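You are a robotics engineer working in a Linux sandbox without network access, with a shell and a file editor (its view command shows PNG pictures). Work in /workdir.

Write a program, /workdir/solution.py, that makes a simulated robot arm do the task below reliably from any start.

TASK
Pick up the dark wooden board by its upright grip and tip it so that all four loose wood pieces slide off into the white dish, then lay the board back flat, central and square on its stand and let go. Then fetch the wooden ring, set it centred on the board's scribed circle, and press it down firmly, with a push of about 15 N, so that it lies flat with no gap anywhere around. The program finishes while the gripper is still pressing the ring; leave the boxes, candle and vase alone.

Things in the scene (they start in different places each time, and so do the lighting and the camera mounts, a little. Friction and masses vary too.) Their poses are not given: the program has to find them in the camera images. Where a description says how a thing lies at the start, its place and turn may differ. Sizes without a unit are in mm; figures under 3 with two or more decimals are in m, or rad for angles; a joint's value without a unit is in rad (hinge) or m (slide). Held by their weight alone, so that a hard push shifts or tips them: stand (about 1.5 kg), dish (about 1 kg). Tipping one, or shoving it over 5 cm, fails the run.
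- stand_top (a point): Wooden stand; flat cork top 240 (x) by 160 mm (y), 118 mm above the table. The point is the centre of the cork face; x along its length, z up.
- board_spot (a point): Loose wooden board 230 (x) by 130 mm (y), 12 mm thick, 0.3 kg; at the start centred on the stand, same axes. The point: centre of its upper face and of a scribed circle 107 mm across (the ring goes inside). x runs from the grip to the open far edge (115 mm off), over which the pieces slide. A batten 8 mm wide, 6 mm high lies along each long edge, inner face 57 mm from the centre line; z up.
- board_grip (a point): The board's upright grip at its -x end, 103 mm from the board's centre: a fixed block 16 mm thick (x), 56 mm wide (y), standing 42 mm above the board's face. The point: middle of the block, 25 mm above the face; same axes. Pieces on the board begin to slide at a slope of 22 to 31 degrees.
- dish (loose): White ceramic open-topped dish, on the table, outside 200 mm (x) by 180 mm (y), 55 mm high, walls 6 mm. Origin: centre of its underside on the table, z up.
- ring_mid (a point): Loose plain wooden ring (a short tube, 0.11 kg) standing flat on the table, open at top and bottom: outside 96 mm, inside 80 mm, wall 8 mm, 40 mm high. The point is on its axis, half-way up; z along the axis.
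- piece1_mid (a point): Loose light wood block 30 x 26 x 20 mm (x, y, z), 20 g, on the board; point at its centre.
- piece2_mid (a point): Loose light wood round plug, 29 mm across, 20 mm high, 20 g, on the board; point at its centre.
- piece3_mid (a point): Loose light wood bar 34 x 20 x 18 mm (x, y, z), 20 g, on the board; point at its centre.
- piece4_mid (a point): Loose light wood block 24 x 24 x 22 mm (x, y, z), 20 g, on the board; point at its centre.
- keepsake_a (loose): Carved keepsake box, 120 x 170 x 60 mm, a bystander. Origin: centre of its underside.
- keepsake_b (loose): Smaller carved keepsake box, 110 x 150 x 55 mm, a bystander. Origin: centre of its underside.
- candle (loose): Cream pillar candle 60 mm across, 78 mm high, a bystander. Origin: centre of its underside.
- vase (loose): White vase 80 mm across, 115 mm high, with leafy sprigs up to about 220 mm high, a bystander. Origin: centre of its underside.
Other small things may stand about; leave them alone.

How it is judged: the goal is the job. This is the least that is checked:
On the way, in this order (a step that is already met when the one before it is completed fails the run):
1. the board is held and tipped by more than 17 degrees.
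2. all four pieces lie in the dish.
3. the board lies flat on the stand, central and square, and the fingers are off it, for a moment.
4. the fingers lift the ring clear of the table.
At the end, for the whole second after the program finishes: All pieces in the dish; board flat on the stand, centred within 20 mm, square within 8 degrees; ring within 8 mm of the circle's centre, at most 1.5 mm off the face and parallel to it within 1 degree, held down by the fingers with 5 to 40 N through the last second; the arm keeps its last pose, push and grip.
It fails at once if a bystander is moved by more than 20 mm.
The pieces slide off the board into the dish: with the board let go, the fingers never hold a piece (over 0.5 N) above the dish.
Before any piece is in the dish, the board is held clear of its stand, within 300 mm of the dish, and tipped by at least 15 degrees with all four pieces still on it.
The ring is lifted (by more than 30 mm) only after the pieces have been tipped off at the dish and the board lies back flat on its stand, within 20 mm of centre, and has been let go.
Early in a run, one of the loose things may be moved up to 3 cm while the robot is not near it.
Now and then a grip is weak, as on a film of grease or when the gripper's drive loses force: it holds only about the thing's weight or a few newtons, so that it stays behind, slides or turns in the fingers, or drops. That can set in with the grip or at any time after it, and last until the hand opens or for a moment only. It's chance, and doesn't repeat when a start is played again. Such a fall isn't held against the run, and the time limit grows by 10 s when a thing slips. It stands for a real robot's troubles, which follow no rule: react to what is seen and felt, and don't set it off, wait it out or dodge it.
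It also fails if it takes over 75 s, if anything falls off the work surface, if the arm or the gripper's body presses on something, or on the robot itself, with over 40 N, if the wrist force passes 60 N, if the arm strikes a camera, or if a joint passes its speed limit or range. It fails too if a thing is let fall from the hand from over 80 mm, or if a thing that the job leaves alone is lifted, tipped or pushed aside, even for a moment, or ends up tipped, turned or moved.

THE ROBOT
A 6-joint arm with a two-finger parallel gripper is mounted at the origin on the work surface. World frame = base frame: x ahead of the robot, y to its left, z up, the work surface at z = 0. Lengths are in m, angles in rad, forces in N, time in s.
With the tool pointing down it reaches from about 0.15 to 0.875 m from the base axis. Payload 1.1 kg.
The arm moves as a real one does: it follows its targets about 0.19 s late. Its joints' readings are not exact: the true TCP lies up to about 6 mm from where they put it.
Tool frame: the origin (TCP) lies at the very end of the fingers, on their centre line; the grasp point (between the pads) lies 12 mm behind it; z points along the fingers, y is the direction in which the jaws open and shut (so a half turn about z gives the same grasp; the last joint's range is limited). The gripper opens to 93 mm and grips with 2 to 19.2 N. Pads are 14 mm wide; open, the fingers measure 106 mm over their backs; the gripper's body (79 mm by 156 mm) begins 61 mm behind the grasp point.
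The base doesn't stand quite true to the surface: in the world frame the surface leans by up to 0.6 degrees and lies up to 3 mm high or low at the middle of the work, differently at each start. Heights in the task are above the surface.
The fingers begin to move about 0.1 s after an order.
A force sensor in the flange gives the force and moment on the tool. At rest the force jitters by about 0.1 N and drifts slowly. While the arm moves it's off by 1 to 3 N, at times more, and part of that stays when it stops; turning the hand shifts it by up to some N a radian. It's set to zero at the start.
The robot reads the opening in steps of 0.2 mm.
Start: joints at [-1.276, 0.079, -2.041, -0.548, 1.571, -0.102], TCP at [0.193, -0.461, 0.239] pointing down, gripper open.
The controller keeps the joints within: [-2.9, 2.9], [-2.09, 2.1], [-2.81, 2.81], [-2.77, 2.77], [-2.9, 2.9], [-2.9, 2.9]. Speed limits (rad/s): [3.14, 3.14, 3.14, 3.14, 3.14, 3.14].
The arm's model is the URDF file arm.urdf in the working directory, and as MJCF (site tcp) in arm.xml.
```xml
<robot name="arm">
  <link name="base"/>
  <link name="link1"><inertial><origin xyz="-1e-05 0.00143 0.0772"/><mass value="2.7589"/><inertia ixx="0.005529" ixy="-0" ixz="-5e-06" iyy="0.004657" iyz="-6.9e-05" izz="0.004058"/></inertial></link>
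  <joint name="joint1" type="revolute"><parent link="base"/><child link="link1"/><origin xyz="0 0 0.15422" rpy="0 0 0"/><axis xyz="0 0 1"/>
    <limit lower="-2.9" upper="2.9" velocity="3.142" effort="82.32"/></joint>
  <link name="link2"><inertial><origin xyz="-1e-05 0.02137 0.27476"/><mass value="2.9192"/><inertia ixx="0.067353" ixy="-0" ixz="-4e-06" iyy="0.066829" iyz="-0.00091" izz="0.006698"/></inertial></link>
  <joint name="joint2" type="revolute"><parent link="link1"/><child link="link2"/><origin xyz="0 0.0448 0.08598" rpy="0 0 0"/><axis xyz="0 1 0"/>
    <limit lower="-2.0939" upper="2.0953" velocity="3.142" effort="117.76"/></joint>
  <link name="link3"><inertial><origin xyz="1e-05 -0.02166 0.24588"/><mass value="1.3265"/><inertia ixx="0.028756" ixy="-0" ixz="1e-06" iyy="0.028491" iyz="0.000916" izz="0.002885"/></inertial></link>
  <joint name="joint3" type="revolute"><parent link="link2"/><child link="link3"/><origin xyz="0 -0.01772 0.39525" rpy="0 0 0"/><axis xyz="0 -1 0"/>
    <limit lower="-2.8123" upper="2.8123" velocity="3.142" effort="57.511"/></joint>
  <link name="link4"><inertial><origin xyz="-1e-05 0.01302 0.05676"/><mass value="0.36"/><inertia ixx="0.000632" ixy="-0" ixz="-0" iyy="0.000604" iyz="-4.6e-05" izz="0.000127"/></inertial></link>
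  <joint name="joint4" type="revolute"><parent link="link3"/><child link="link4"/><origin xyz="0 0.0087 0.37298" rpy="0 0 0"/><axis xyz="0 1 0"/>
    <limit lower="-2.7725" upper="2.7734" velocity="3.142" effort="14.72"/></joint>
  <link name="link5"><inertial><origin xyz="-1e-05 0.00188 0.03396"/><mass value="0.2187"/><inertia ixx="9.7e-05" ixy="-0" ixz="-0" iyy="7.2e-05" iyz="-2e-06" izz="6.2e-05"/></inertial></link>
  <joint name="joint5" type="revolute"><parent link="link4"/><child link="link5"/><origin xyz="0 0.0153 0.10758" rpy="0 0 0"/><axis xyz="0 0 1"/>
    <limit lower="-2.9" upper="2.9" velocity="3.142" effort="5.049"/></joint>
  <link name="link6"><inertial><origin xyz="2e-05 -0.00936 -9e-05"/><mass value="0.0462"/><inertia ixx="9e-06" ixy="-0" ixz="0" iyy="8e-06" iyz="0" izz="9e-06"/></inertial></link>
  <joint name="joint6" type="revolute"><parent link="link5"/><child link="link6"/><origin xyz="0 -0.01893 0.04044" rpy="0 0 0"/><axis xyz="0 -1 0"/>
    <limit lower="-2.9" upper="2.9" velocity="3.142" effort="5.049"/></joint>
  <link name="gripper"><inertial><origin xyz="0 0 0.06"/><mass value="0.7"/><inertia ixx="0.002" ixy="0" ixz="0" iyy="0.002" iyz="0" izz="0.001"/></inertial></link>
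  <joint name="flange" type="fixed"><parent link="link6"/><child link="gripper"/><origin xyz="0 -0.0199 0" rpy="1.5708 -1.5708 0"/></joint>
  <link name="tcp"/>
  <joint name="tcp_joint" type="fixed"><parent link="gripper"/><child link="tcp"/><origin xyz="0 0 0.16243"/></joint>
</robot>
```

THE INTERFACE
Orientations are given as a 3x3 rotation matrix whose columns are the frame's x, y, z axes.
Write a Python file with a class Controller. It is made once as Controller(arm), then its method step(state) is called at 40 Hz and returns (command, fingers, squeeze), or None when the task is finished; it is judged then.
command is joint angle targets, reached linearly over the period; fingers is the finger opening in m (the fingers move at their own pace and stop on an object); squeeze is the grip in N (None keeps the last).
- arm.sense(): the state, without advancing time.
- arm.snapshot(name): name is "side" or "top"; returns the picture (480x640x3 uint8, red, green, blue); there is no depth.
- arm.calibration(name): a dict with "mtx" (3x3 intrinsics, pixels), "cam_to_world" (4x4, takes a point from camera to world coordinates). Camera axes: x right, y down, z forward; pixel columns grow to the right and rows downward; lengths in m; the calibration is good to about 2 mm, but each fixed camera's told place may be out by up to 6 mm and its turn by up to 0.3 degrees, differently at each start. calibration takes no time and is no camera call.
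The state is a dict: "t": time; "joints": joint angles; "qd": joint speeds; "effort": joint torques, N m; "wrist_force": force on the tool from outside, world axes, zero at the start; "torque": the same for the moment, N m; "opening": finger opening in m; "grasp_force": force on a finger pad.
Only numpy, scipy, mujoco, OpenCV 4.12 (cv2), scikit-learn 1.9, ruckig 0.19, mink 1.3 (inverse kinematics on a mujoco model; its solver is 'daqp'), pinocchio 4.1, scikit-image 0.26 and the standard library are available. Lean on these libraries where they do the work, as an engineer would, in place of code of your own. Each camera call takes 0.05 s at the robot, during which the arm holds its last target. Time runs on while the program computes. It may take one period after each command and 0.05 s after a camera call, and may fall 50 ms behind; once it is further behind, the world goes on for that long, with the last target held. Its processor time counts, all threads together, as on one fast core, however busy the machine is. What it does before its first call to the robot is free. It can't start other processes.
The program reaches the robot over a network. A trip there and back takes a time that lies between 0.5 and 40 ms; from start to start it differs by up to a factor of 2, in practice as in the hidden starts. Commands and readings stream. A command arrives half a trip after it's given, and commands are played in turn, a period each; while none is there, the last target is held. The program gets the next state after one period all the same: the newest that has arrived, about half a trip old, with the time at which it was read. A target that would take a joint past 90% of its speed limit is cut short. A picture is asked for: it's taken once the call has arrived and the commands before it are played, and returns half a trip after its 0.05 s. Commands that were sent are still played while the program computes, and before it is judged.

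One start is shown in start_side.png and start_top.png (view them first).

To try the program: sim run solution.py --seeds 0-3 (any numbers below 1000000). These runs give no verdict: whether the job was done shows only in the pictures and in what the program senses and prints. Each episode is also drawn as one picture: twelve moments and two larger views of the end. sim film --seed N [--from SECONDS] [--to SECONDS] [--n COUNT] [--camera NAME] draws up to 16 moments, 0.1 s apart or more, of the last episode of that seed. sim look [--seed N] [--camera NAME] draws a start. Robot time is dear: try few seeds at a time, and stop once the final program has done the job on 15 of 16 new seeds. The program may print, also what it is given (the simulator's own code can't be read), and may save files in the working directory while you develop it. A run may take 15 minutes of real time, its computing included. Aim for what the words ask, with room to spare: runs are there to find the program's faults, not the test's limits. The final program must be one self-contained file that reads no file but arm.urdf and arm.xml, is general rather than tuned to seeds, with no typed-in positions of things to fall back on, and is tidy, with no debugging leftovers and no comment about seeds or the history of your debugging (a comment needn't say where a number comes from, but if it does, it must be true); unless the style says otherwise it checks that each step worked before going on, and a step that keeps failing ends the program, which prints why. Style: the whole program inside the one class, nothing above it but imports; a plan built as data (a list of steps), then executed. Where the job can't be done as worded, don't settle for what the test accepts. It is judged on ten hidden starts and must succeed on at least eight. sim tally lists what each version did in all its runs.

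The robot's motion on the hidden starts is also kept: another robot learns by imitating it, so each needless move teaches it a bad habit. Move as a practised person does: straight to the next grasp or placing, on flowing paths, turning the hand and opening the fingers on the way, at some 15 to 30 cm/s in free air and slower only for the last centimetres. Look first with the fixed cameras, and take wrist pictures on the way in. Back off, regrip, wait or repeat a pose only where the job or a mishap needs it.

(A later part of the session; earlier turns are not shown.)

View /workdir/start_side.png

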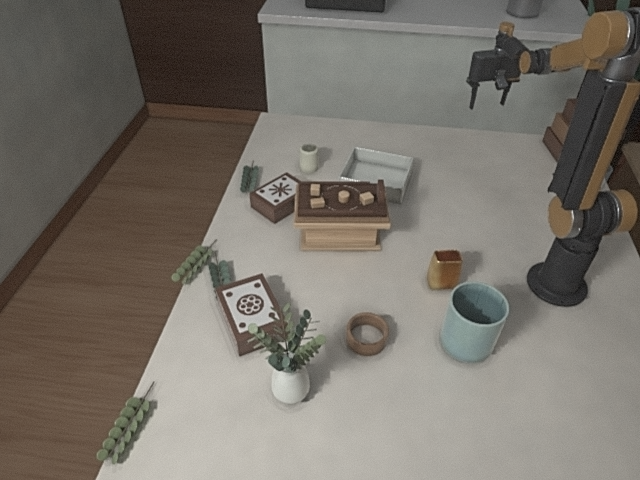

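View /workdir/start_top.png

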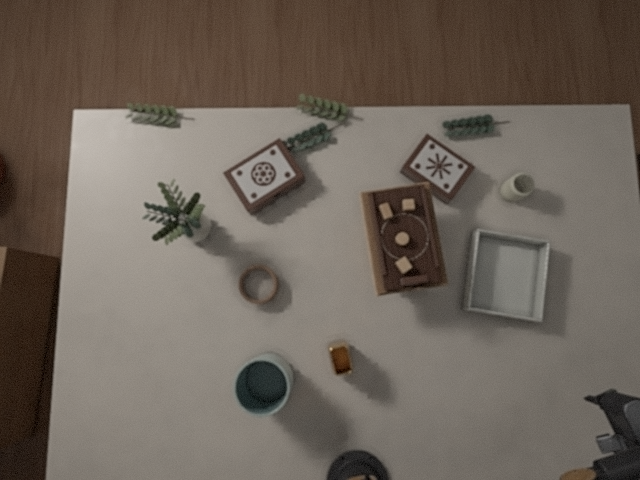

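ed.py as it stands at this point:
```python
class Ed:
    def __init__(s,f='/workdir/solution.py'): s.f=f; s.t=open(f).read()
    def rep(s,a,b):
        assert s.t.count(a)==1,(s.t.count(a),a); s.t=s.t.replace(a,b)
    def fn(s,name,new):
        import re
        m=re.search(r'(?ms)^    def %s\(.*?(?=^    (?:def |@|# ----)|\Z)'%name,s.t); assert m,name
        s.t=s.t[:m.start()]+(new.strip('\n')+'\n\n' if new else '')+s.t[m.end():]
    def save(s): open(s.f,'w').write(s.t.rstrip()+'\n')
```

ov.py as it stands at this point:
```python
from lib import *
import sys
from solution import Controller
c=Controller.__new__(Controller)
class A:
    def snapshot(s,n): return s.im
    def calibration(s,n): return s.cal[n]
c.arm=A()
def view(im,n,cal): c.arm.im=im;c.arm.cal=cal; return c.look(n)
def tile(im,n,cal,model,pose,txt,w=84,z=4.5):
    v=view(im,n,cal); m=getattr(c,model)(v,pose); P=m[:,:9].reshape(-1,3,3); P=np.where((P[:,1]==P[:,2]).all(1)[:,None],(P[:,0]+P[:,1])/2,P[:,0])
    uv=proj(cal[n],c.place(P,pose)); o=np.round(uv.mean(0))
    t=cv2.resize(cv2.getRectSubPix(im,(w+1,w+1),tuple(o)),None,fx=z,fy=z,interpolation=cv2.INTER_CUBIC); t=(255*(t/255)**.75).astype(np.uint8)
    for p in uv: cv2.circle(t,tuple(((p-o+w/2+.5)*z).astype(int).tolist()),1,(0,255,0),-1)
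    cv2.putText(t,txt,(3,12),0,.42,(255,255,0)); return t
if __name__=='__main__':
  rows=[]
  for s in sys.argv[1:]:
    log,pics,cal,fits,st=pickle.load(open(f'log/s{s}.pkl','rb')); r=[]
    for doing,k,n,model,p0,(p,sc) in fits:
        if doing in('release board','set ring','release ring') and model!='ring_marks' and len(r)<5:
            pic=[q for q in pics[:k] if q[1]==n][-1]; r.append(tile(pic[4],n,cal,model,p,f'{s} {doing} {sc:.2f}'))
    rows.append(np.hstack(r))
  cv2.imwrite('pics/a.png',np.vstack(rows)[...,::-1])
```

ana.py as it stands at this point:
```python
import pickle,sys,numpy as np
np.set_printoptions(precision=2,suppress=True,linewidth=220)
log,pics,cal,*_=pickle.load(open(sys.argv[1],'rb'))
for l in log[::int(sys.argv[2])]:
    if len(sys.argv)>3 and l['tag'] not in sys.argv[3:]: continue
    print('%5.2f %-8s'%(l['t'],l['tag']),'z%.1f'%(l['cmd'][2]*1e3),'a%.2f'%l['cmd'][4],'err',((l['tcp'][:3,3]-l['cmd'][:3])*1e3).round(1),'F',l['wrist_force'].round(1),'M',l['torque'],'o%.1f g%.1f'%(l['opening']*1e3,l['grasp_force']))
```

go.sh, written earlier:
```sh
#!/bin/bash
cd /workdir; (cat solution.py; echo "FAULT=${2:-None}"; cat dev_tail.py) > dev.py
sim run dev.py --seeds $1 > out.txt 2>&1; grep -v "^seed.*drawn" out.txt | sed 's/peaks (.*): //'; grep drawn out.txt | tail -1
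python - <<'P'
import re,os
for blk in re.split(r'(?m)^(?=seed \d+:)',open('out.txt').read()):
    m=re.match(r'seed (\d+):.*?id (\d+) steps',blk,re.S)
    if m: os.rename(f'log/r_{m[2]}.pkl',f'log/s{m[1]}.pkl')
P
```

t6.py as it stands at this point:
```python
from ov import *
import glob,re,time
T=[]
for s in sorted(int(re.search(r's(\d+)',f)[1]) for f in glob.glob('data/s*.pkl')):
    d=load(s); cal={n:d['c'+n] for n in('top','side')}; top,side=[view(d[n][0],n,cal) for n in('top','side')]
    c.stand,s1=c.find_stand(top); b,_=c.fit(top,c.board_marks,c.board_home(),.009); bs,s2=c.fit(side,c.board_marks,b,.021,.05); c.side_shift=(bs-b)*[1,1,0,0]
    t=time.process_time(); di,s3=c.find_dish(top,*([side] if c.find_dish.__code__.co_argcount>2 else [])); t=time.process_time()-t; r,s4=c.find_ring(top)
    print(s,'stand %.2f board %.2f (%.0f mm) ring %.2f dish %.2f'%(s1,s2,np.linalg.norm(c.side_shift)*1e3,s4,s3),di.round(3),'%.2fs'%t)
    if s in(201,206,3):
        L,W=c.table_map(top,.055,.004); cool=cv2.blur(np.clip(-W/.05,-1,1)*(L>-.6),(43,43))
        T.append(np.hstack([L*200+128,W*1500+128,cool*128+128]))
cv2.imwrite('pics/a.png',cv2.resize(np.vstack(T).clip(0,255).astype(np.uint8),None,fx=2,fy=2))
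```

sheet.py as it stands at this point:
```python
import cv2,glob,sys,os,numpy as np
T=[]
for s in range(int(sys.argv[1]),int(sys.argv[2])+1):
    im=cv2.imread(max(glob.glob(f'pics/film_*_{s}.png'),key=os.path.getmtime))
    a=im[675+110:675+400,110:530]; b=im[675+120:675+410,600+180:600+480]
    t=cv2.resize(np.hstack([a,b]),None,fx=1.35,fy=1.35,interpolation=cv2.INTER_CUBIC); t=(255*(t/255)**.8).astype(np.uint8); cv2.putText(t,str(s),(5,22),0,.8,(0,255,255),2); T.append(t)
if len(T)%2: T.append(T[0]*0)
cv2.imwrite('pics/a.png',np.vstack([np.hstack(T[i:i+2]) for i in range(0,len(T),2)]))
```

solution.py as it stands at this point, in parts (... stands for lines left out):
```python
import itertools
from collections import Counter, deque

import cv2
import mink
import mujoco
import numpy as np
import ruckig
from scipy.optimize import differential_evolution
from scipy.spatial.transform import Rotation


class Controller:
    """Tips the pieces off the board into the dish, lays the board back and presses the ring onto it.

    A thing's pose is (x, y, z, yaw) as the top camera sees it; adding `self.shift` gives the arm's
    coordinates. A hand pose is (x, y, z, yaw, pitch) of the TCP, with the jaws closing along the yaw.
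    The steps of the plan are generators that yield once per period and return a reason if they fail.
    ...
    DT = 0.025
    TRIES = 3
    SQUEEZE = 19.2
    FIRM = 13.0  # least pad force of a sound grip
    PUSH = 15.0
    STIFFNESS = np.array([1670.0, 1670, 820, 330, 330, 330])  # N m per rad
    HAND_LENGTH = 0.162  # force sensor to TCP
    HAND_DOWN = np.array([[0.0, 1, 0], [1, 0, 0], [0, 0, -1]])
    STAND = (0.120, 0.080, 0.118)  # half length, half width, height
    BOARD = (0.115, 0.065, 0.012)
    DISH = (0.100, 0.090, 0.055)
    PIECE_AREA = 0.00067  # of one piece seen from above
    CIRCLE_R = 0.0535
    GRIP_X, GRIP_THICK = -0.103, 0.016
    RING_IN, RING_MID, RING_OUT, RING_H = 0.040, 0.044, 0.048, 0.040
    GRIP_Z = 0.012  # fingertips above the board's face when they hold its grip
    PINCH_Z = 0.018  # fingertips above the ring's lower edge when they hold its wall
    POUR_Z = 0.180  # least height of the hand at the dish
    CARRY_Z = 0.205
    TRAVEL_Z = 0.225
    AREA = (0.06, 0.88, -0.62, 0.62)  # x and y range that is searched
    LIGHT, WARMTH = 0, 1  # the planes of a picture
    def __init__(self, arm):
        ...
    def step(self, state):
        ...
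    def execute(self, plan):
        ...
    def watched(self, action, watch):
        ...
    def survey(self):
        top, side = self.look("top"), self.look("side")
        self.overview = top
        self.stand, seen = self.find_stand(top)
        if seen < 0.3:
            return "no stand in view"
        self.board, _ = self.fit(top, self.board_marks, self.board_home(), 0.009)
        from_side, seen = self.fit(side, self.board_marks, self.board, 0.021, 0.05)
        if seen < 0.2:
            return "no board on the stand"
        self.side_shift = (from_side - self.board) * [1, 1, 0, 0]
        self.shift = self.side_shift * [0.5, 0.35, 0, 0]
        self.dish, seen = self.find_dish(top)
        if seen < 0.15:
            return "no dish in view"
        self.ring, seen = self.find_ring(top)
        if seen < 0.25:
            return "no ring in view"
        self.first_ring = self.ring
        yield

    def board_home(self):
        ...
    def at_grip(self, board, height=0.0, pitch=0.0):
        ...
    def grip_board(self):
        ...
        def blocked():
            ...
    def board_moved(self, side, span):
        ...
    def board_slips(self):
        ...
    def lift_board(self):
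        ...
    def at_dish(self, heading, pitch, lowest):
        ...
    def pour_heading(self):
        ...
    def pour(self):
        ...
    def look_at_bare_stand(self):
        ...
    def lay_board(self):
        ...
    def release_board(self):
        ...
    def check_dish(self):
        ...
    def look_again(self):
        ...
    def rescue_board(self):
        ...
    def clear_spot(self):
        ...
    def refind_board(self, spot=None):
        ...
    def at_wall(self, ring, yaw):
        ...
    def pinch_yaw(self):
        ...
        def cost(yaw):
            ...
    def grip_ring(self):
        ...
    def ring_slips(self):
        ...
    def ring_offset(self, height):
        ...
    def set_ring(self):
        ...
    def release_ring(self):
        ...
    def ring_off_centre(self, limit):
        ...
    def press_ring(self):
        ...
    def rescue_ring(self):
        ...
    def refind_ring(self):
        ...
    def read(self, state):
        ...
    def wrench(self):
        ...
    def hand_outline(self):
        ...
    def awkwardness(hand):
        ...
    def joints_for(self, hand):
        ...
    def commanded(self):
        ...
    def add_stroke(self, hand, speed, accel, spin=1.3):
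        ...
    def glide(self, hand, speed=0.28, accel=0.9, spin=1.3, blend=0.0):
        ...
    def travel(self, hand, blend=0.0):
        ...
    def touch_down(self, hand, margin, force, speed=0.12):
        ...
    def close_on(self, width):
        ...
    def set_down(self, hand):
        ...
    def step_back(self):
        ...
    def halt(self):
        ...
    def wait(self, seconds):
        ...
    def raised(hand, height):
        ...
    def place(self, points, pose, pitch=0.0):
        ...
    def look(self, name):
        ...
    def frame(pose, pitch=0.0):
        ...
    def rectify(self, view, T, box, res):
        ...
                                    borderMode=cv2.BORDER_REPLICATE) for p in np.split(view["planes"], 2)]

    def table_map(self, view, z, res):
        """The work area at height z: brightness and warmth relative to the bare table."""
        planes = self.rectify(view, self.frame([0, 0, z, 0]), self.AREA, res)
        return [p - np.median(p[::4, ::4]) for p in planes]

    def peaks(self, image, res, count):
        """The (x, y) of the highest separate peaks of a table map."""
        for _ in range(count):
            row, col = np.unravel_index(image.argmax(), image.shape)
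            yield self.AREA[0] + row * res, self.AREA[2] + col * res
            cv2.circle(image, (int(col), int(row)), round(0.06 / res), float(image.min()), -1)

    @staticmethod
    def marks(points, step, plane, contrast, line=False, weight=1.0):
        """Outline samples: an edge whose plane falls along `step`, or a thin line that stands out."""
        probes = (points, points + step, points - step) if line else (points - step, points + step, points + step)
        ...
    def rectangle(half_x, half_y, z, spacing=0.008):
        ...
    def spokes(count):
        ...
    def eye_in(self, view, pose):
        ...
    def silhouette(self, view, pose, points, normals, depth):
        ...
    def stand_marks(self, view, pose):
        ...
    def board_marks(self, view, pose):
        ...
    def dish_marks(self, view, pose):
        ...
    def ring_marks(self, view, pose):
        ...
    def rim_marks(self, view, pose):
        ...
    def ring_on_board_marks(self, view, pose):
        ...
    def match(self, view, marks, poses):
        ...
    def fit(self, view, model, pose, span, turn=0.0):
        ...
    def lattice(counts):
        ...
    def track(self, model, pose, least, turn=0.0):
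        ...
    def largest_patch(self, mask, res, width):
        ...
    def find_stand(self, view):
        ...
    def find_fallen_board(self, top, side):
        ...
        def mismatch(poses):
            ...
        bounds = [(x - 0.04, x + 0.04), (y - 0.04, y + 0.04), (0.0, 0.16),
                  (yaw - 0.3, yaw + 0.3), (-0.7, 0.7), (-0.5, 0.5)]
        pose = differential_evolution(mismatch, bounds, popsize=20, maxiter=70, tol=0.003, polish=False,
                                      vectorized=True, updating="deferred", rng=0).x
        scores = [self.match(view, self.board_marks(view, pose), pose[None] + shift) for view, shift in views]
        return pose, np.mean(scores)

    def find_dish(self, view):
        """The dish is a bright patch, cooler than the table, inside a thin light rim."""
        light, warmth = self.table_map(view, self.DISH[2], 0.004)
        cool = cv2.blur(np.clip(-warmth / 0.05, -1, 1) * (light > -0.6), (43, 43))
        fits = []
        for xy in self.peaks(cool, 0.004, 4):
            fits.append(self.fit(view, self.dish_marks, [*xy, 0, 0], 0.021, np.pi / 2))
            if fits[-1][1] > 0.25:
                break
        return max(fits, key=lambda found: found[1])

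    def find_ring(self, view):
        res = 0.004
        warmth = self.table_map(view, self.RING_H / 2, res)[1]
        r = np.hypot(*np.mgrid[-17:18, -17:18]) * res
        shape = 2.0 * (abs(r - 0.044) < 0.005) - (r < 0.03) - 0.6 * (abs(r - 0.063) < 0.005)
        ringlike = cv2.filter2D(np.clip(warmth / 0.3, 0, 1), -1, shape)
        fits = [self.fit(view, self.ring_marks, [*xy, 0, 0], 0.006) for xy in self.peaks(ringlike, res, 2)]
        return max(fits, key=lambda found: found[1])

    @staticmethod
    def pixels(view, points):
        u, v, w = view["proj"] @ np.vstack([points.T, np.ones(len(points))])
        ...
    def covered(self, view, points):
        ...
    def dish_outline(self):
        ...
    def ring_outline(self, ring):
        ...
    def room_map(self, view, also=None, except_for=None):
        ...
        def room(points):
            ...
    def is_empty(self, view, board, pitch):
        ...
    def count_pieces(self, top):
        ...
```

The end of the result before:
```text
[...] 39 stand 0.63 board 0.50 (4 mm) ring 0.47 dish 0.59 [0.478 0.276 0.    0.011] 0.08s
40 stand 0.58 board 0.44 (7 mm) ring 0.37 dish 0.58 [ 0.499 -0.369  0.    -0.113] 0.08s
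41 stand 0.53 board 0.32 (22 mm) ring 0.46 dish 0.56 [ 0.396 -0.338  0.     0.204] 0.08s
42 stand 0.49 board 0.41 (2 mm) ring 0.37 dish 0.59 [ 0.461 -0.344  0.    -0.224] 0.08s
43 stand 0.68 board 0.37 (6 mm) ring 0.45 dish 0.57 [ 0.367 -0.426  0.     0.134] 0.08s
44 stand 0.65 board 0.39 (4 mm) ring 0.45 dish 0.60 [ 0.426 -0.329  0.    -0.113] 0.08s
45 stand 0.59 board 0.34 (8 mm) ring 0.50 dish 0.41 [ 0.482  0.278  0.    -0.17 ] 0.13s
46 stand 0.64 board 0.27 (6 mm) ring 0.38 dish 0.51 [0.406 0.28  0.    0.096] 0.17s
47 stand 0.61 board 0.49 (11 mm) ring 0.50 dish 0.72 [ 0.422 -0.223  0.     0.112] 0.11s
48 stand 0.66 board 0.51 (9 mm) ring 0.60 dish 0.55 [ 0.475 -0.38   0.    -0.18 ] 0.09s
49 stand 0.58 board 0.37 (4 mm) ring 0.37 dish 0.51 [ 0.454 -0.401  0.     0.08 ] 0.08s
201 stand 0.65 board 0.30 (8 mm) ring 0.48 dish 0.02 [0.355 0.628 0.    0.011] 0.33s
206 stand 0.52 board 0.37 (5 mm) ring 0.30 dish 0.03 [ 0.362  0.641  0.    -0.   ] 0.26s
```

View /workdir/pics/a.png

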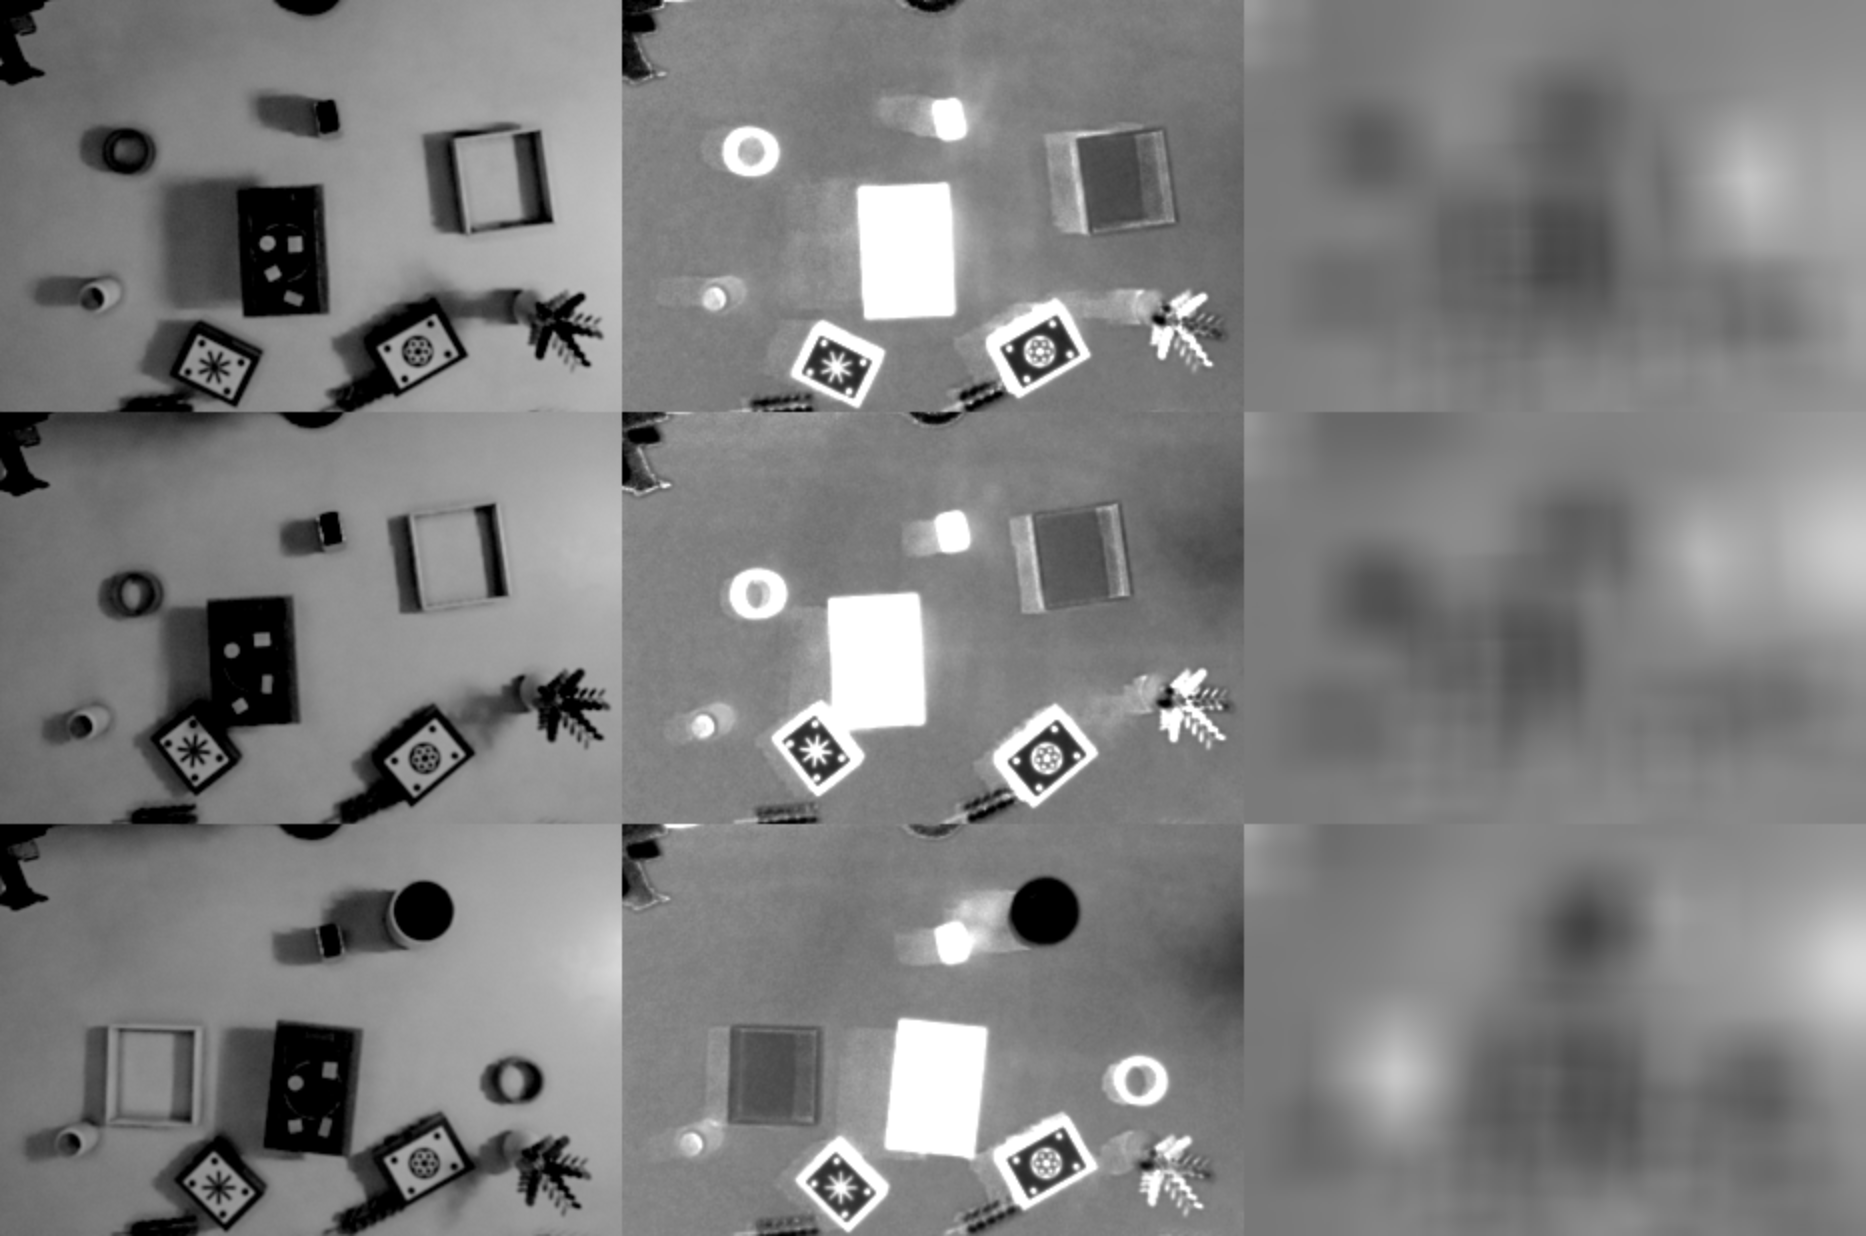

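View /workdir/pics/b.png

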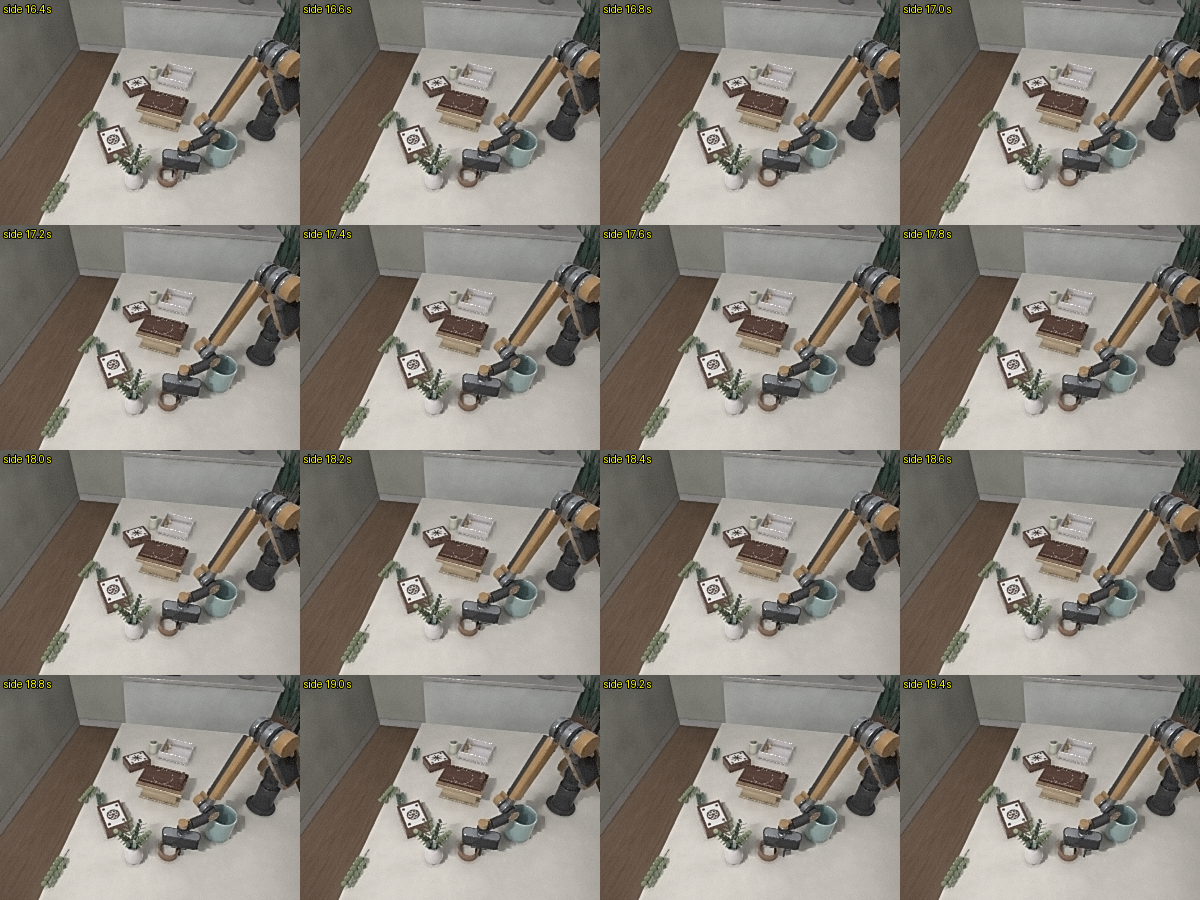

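```bash
cd /workdir; python - <<'E'
from ed import *
e=Ed()
e.fn('peaks','''
    def peaks(self, image, res, count):
        """The (x, y) of the highest local peaks of a table map."""
        spots = peak_local_max(image, min_distance=round(0.04 / res), num_peaks=count, exclude_border=False)
        return list(spots * res + [self.AREA[0], self.AREA[2]])
''')
e.rep("import Rotation\n","import Rotation\nfrom skimage.feature import peak_local_max\n")
e.fn('find_dish','''
    def find_dish(self, view):
        """Try the patches that are cooler than the table around them, then those framed by colourless edges."""
        res = 0.004
        light, warmth = self.table_map(view, self.DISH[2], res)
        cool = np.clip(-warmth / 0.05, -1, 1) * (light > -0.6) * (warmth < 0.13)
        patch = cv2.blur(cool, (43, 43)) - cv2.blur(cool, (75, 75))
        coloured = cv2.dilate((abs(warmth) > 0.1).astype(np.uint8), np.ones((7, 7))) > 0
        edges = (cv2.morphologyEx(light, cv2.MORPH_GRADIENT, np.ones((3, 3))) > 0.12) & ~coloured
        r = np.hypot(*np.mgrid[-32:33, -32:33]) * res
        framed = cv2.filter2D(np.float32(edges), -1, np.exp(-((r - 0.1) / 0.02) ** 2))
        fits = []
        for xy in itertools.chain(*zip(self.peaks(patch, res, 3), self.peaks(framed, res, 3))):
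            fits.append(self.fit(view, self.dish_marks, [*xy, 0, 0], 0.024, np.pi / 2))
            if fits[-1][1] > 0.25:
                break
        return max(fits, key=lambda found: found[1])
''')
e.save()
E
cat > t7.py <<'E'
from ov import *
import glob,re
o=c.peaks; got=[]
c.peaks=lambda *a:(got.append(o(*a)),got[-1])[1]
for s in sorted(int(re.search(r's(\d+)',f)[1]) for f in glob.glob('data/s*.pkl')):
    d=load(s); cal={n:d['c'+n] for n in('top','side')}; got.clear(); di,sc=c.find_dish(view(d['top'][0],'top',cal)); r,s4=c.find_ring(view(d['top'][0],'top',cal))
    print(s,'%.2f ring %.2f'%(sc,s4),[[int(abs(p-di[:2]).max()*1e3) for p in g] for g in got[:2]],end=' | ')
T=[]
for s in (41,46,201,9):
    d=load(s); cal={n:d['c'+n] for n in('top','side')}; top,side=[view(d[n][0],n,cal) for n in('top','side')]
    c.stand,s1=c.find_stand(top); b,_=c.fit(top,c.board_marks,c.board_home(),.009); bs,s2=c.fit(side,c.board_marks,b,.021,.05)
    print('\n',s,((b-c.stand)*1e3).round(1),((bs-b)*1e3).round(1),end='')
    T.append(np.vstack([tile(d['top'][0],'top',cal,'board_marks',b,str(s),120,3.9),tile(d['side'][0],'side',cal,'board_marks',bs,str(s),120,3.9)]))
cv2.imwrite('pics/a.png',np.hstack(T)[...,::-1])
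E
python t7.py; echo; ./go.sh 200; python ana.py log/s200.pkl 1 'grip ring' 'set ring' | awk '$1>16.2 && $1<17.2'
```

View /workdir/pics/a.png

```text
0 0.70 ring 0.59 [[4, 323, 491], [5, 348, 402]] | 1 0.70 ring 0.50 [[12, 387, 351], [8, 452, 395]] | 2 0.64 ring 0.54 [[11, 408, 476], [4, 364, 327]] | 3 0.29 ring 0.47 [[7, 1008, 444], [20, 176, 1012]] | 4 0.59 ring 0.49 [[3, 348, 388], [12, 368, 316]] | 5 0.46 ring 0.45 [[5, 989, 273], [21, 138, 182]] | 6 0.37 ring 0.41 [[10, 245, 352], [18, 1020, 138]] | 7 0.47 ring 0.46 [[7, 951, 347], [19, 951, 655]] | 8 0.69 ring 0.43 [[15, 444, 347], [3, 287, 408]] | 9 0.60 ring 0.41 [[12, 590, 344], [16, 370, 391]] | 10 0.48 ring 0.44 [[13, 995, 343], [15, 695, 995]] | 11 0.49 ring 0.63 [[5, 825, 305], [13, 825, 521]] | 12 0.60 ring 0.55 [[3, 435, 565], [3, 367, 493]] | 13 0.50 ring 0.39 [[8, 308, 239], [19, 180, 117]] | 14 0.60 ring 0.46 [[4, 900, 447], [24, 155, 900]] | 15 0.34 ring 0.38 [[13, 426, 998], [22, 166, 198]] | 30 0.61 ring 0.59 [[1, 893, 470], [21, 486, 346]] | 31 0.50 ring 0.41 [[5, 291, 993], [17, 997, 128]] | 32 0.71 ring 0.48 [[3, 379, 860], [5, 379, 393]] | 33 0.51 ring 0.59 [[9, 389, 850], [18, 826, 514]] | 34 0.39 ring 0.39 [[12, 442, 722], [14, 112, 196]] | 35 0.13 ring 0.40 [[1022, 14, 281], [18, 225, 145]] | 36 0.55 ring 0.48 [[6, 937, 429], [13, 613, 114]] | 37 0.55 ring 0.62 [[4, 514, 238], [14, 192, 300]] | 38 0.40 ring 0.48 [[993, 480, 13], [21, 132, 673]] | 39 0.59 ring 0.47 [[14, 896, 272], [20, 576, 896]] | 40 0.58 ring 0.37 [[8, 988, 576], [8, 379, 300]] | 41 0.56 ring 0.46 [[4, 958, 578], [7, 281, 400]] | 42 0.59 ring 0.37 [[3, 401, 580], [12, 401, 512]] | 43 0.57 ring 0.45 [[2, 279, 1045], [7, 194, 432]] | 44 0.60 ring 0.45 [[6, 366, 564], [2, 291, 378]] | 45 0.41 ring 0.50 [[5, 386, 569], [17, 126, 601]] | 46 0.51 ring 0.38 [[12, 896, 288], [16, 900, 608]] | 47 0.72 ring 0.50 [[10, 397, 462], [6, 397, 382]] | 48 0.55 ring 0.60 [[3, 484, 716], [4, 347, 512]] | 49 0.51 ring 0.37 [[5, 388, 636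], [13, 346, 325]] | 201 0.54 ring 0.48 [[5, 921, 318], [21, 921, 605]] | 206 0.60 ring 0.30 [[1, 496, 934], [4, 428, 244]] | 
 41 [ 1.1  0.  12.   0. ] [  5.2 -21.4   0.   -0. ]
 46 [ 1.1 -0.8 12.   0. ] [3.4 5.2 0.  3.7]
 201 [ 0.7 -0.4 12.   0. ] [ 4.1  7.1  0.  -3.8]
 9 [ 1.5  0.4 12.   0. ] [-4.9 13.9  0.  16.2]
seed 200: ran (27.23 s, 0.12 s of it while the program computed)
  {'wrist_N': 17.29, 'joint_speed': 0.33}
  printed:
    The board lies 1.7 mm and 0.1 degrees off.
     off set ring [-1.9 -4.1]
     off release ring [ 2.2 -0.8]
    The ring lies 2.4 mm from the circle's centre.
     off press ring [2.6 0.4]
    The ring lies 2.7 mm from the circle's centre.
    The push is 14.6 N, 1 mm from the middle of the jaws.
    Done after 25.8 s.
    id 4070058 steps {'survey': 0.0, 'grip board': 0.3, 'lift board': 4.3, 'pour': 5.0, 'lay board': 9.8, 'release board': 12.8, 'check dish': 13.0, 'grip ring': 13.2, 'set ring': 16.7, 'release ring': 20.9, 'press ring': 21.0}
1 run
seed 200 drawn, picture: /workdir/pics/film_99_200.png
16.21 grip ring z18.0 a0.00 err [ 0.6  0.4 11.8] F [ 0.7 -0.8  0.1] M [ 0.02 -0.01 -0.01] o43.9 g0.0
16.23 grip ring z18.0 a0.00 err [0.4 0.3 9.8] F [ 0.1 -0.1  0.2] M [ 0.02 -0.01 -0.  ] o43.9 g0.0
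16.26 grip ring z18.0 a0.00 err [0.3 0.2 7.9] F [0.3 0.3 0.4] M [ 0.01 -0.01  0.01] o43.9 g0.0
16.28 grip ring z18.0 a0.00 err [0.2 0.1 6.2] F [-0.1 -0.   0.1] M [ 0.03 -0.    0.01] o43.9 g0.0
16.31 grip ring z18.0 a0.00 err [0.1 0.  4.8] F [ 0.4 -0.3 -0.3] M [ 0.02 -0.01 -0.01] o43.9 g0.0
16.33 grip ring z18.0 a0.00 err [-0.  -0.   3.6] F [-0.1 -0.7 -0.4] M [ 0.02  0.01 -0.01] o43.9 g0.0
16.36 grip ring z18.0 a0.00 err [-0.1 -0.1  2.7] F [ 0.4 -0.6 -0.4] M [ 0.02  0.01 -0.01] o43.9 g0.0
16.38 grip ring z18.0 a0.00 err [-0.1 -0.1  2. ] F [ 0.9 -1.3 -0.5] M [ 0.02  0.01 -0.02] o43.9 g0.0
16.41 grip ring z18.0 a0.00 err [-0.1 -0.1  1.5] F [ 0.5 -0.5 -0.3] M [ 0.03  0.02 -0.03] o43.9 g0.0
16.43 grip ring z18.0 a0.00 err [-0.1 -0.1  1.2] F [ 0.4 -0.6 -0.3] M [ 0.02  0.01 -0.01] o43.9 g0.0
16.46 grip ring z18.0 a0.00 err [-0.1 -0.1  0.9] F [ 0.6 -0.4 -0.9] M [ 0.02  0.02 -0.01] o43.9 g0.0
16.48 grip ring z18.0 a0.00 err [-0.  -0.   0.8] F [ 0.5 -0.3 -0.2] M [0.01 0.01 0.  ] o43.9 g0.0
16.51 grip ring z18.0 a0.00 err [-0.  -0.   0.7] F [ 0.6 -0.1 -0.2] M [0.01 0.02 0.01] o41.9 g0.0
16.53 grip ring z18.0 a0.00 err [-0.  -0.   0.6] F [ 1.  -0.1 -0.2] M [0.02 0.01 0.  ] o37.6 g0.0
16.56 grip ring z18.0 a0.00 err [ 0.  -0.   0.5] F [0.8 0.  0. ] M [ 0.02  0.02 -0.  ] o31.9 g0.0
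16.58 grip ring z18.0 a0.00 err [0.  0.  0.5] F [ 0.7 -0.2 -0.3] M [0.02 0.01 0.  ] o25.6 g0.0
16.61 grip ring z18.0 a0.00 err [0.  0.  0.5] F [ 0.3  0.2 -0.1] M [ 0.03  0.01 -0.  ] o18.8 g0.0
16.63 grip ring z18.0 a0.00 err [0.  0.  0.4] F [ 0.6 -0.2  0.1] M [ 0.02 -0.01 -0.  ] o11.8 g0.0
16.66 grip ring z18.0 a0.00 err [0.  0.1 0.4] F [ 0.5  0.5 -0.1] M [ 0.14 -0.09  0.07] o8.5 g17.7
16.68 grip ring z18.0 a0.00 err [0.1 0.  0.4] F [ 0.4 -2.   1.8] M [-0.24 -0.   -0.13] o7.7 g22.1
16.71 set ring z18.0 a0.00 err [0.1 0.1 0.4] F [ 0.3 -0.2  0.5] M [ 0.03 -0.04 -0.02] o7.7 g21.6
16.73 set ring z18.1 a0.00 err [0.1 0.1 0.3] F [-0.3 -0.5  1.2] M [ 0.02  0.02 -0.02] o7.7 g21.6
16.76 set ring z18.5 a0.00 err [ 0.1  0.1 -0.1] F [ 0.6 -0.   1.3] M [ 0.01 -0.01 -0.02] o7.7 g21.6
16.78 set ring z19.2 a0.00 err [ 0.1  0.1 -0.8] F [ 0.4 -0.1  0.9] M [ 0.01 -0.02 -0.01] o7.7 g21.6
16.81 set ring z20.3 a0.00 err [ 0.1  0.  -1.9] F [ 0.3 -0.3  1.1] M [ 0.02 -0.01 -0.02] o7.7 g21.6
16.83 set ring z22.0 a0.00 err [ 0.1  0.1 -3.6] F [ 0.1 -0.6  0.8] M [ 0.01 -0.01 -0.03] o7.7 g21.6
16.86 set ring z24.3 a0.00 err [ 0.1  0.1 -5.9] F [ 0.3 -0.1  1.1] M [ 0.01 -0.01 -0.03] o7.7 g21.6
16.88 set ring z27.1 a0.00 err [ 0.1  0.1 -8.7] F [ 0.4 -0.3  0.7] M [-0.   -0.02 -0.02] o7.7 g21.6
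16.91 set ring z30.5 a0.00 err [  0.1   0.1 -12.1] F [ 0.3 -0.3  0.6] M [ 0.01 -0.01 -0.03] o7.7 g21.6
16.93 set ring z34.4 a0.00 err [  0.1   0.  -16. ] F [ 1.  -0.2  1.2] M [ 0.08 -0.12 -0.01] o7.7 g21.6
16.96 set ring z38.9 a0.00 err [ -0.2  -0.1 -20.5] F [ 0.9 -0.3 -0.2] M [ 0.05 -0.08 -0.  ] o7.7 g21.5
16.98 set ring z44.0 a0.00 err [ -0.4  -0.3 -25.2] F [ 0.4 -0.  -1.5] M [ 0.04 -0.03  0.01] o7.7 g21.5
17.01 set ring z49.6 a0.00 err [ -0.7  -0.4 -30.1] F [ 0.7  0.1 -1.7] M [ 0.03  0.04 -0.  ] o7.7 g21.4
17.03 set ring z55.7 a0.00 err [ -1.   -0.6 -35. ] F [ 0.3 -0.2 -1.6] M [0.02 0.06 0.  ] o7.7 g21.4
17.06 set ring z62.2 a0.00 err [ -1.1  -0.7 -39.7] F [ 0.9 -0.1 -2.8] M [0.03 0.08 0.01] o7.7 g21.4
17.08 set ring z69.0 a0.00 err [ -1.2  -0.8 -44.1] F [ 0.8 -0.3 -2.3] M [0.02 0.07 0.  ] o7.7 g21.4
17.11 set ring z75.9 a0.00 err [ -1.2  -0.7 -48. ] F [ 1.1 -0.4 -2.2] M [ 0.04  0.05 -0.  ] o7.7 g21.4
17.13 set ring z82.9 a0.00 err [ -1.1  -0.7 -51.3] F [ 0.1 -0.2 -2. ] M [ 0.03  0.06 -0.01] o7.7 g21.4
17.16 set ring z89.9 a0.00 err [ -1.   -0.6 -54.3] F [-0.6 -0.2 -2.2] M [0.04 0.05 0.01] o7.7 g21.4
17.18 set ring z96.9 a0.00 err [ -1.   -0.6 -56.8] F [-0.  -0.4 -2.2] M [0.04 0.03 0.01] o7.7 g21.4
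```

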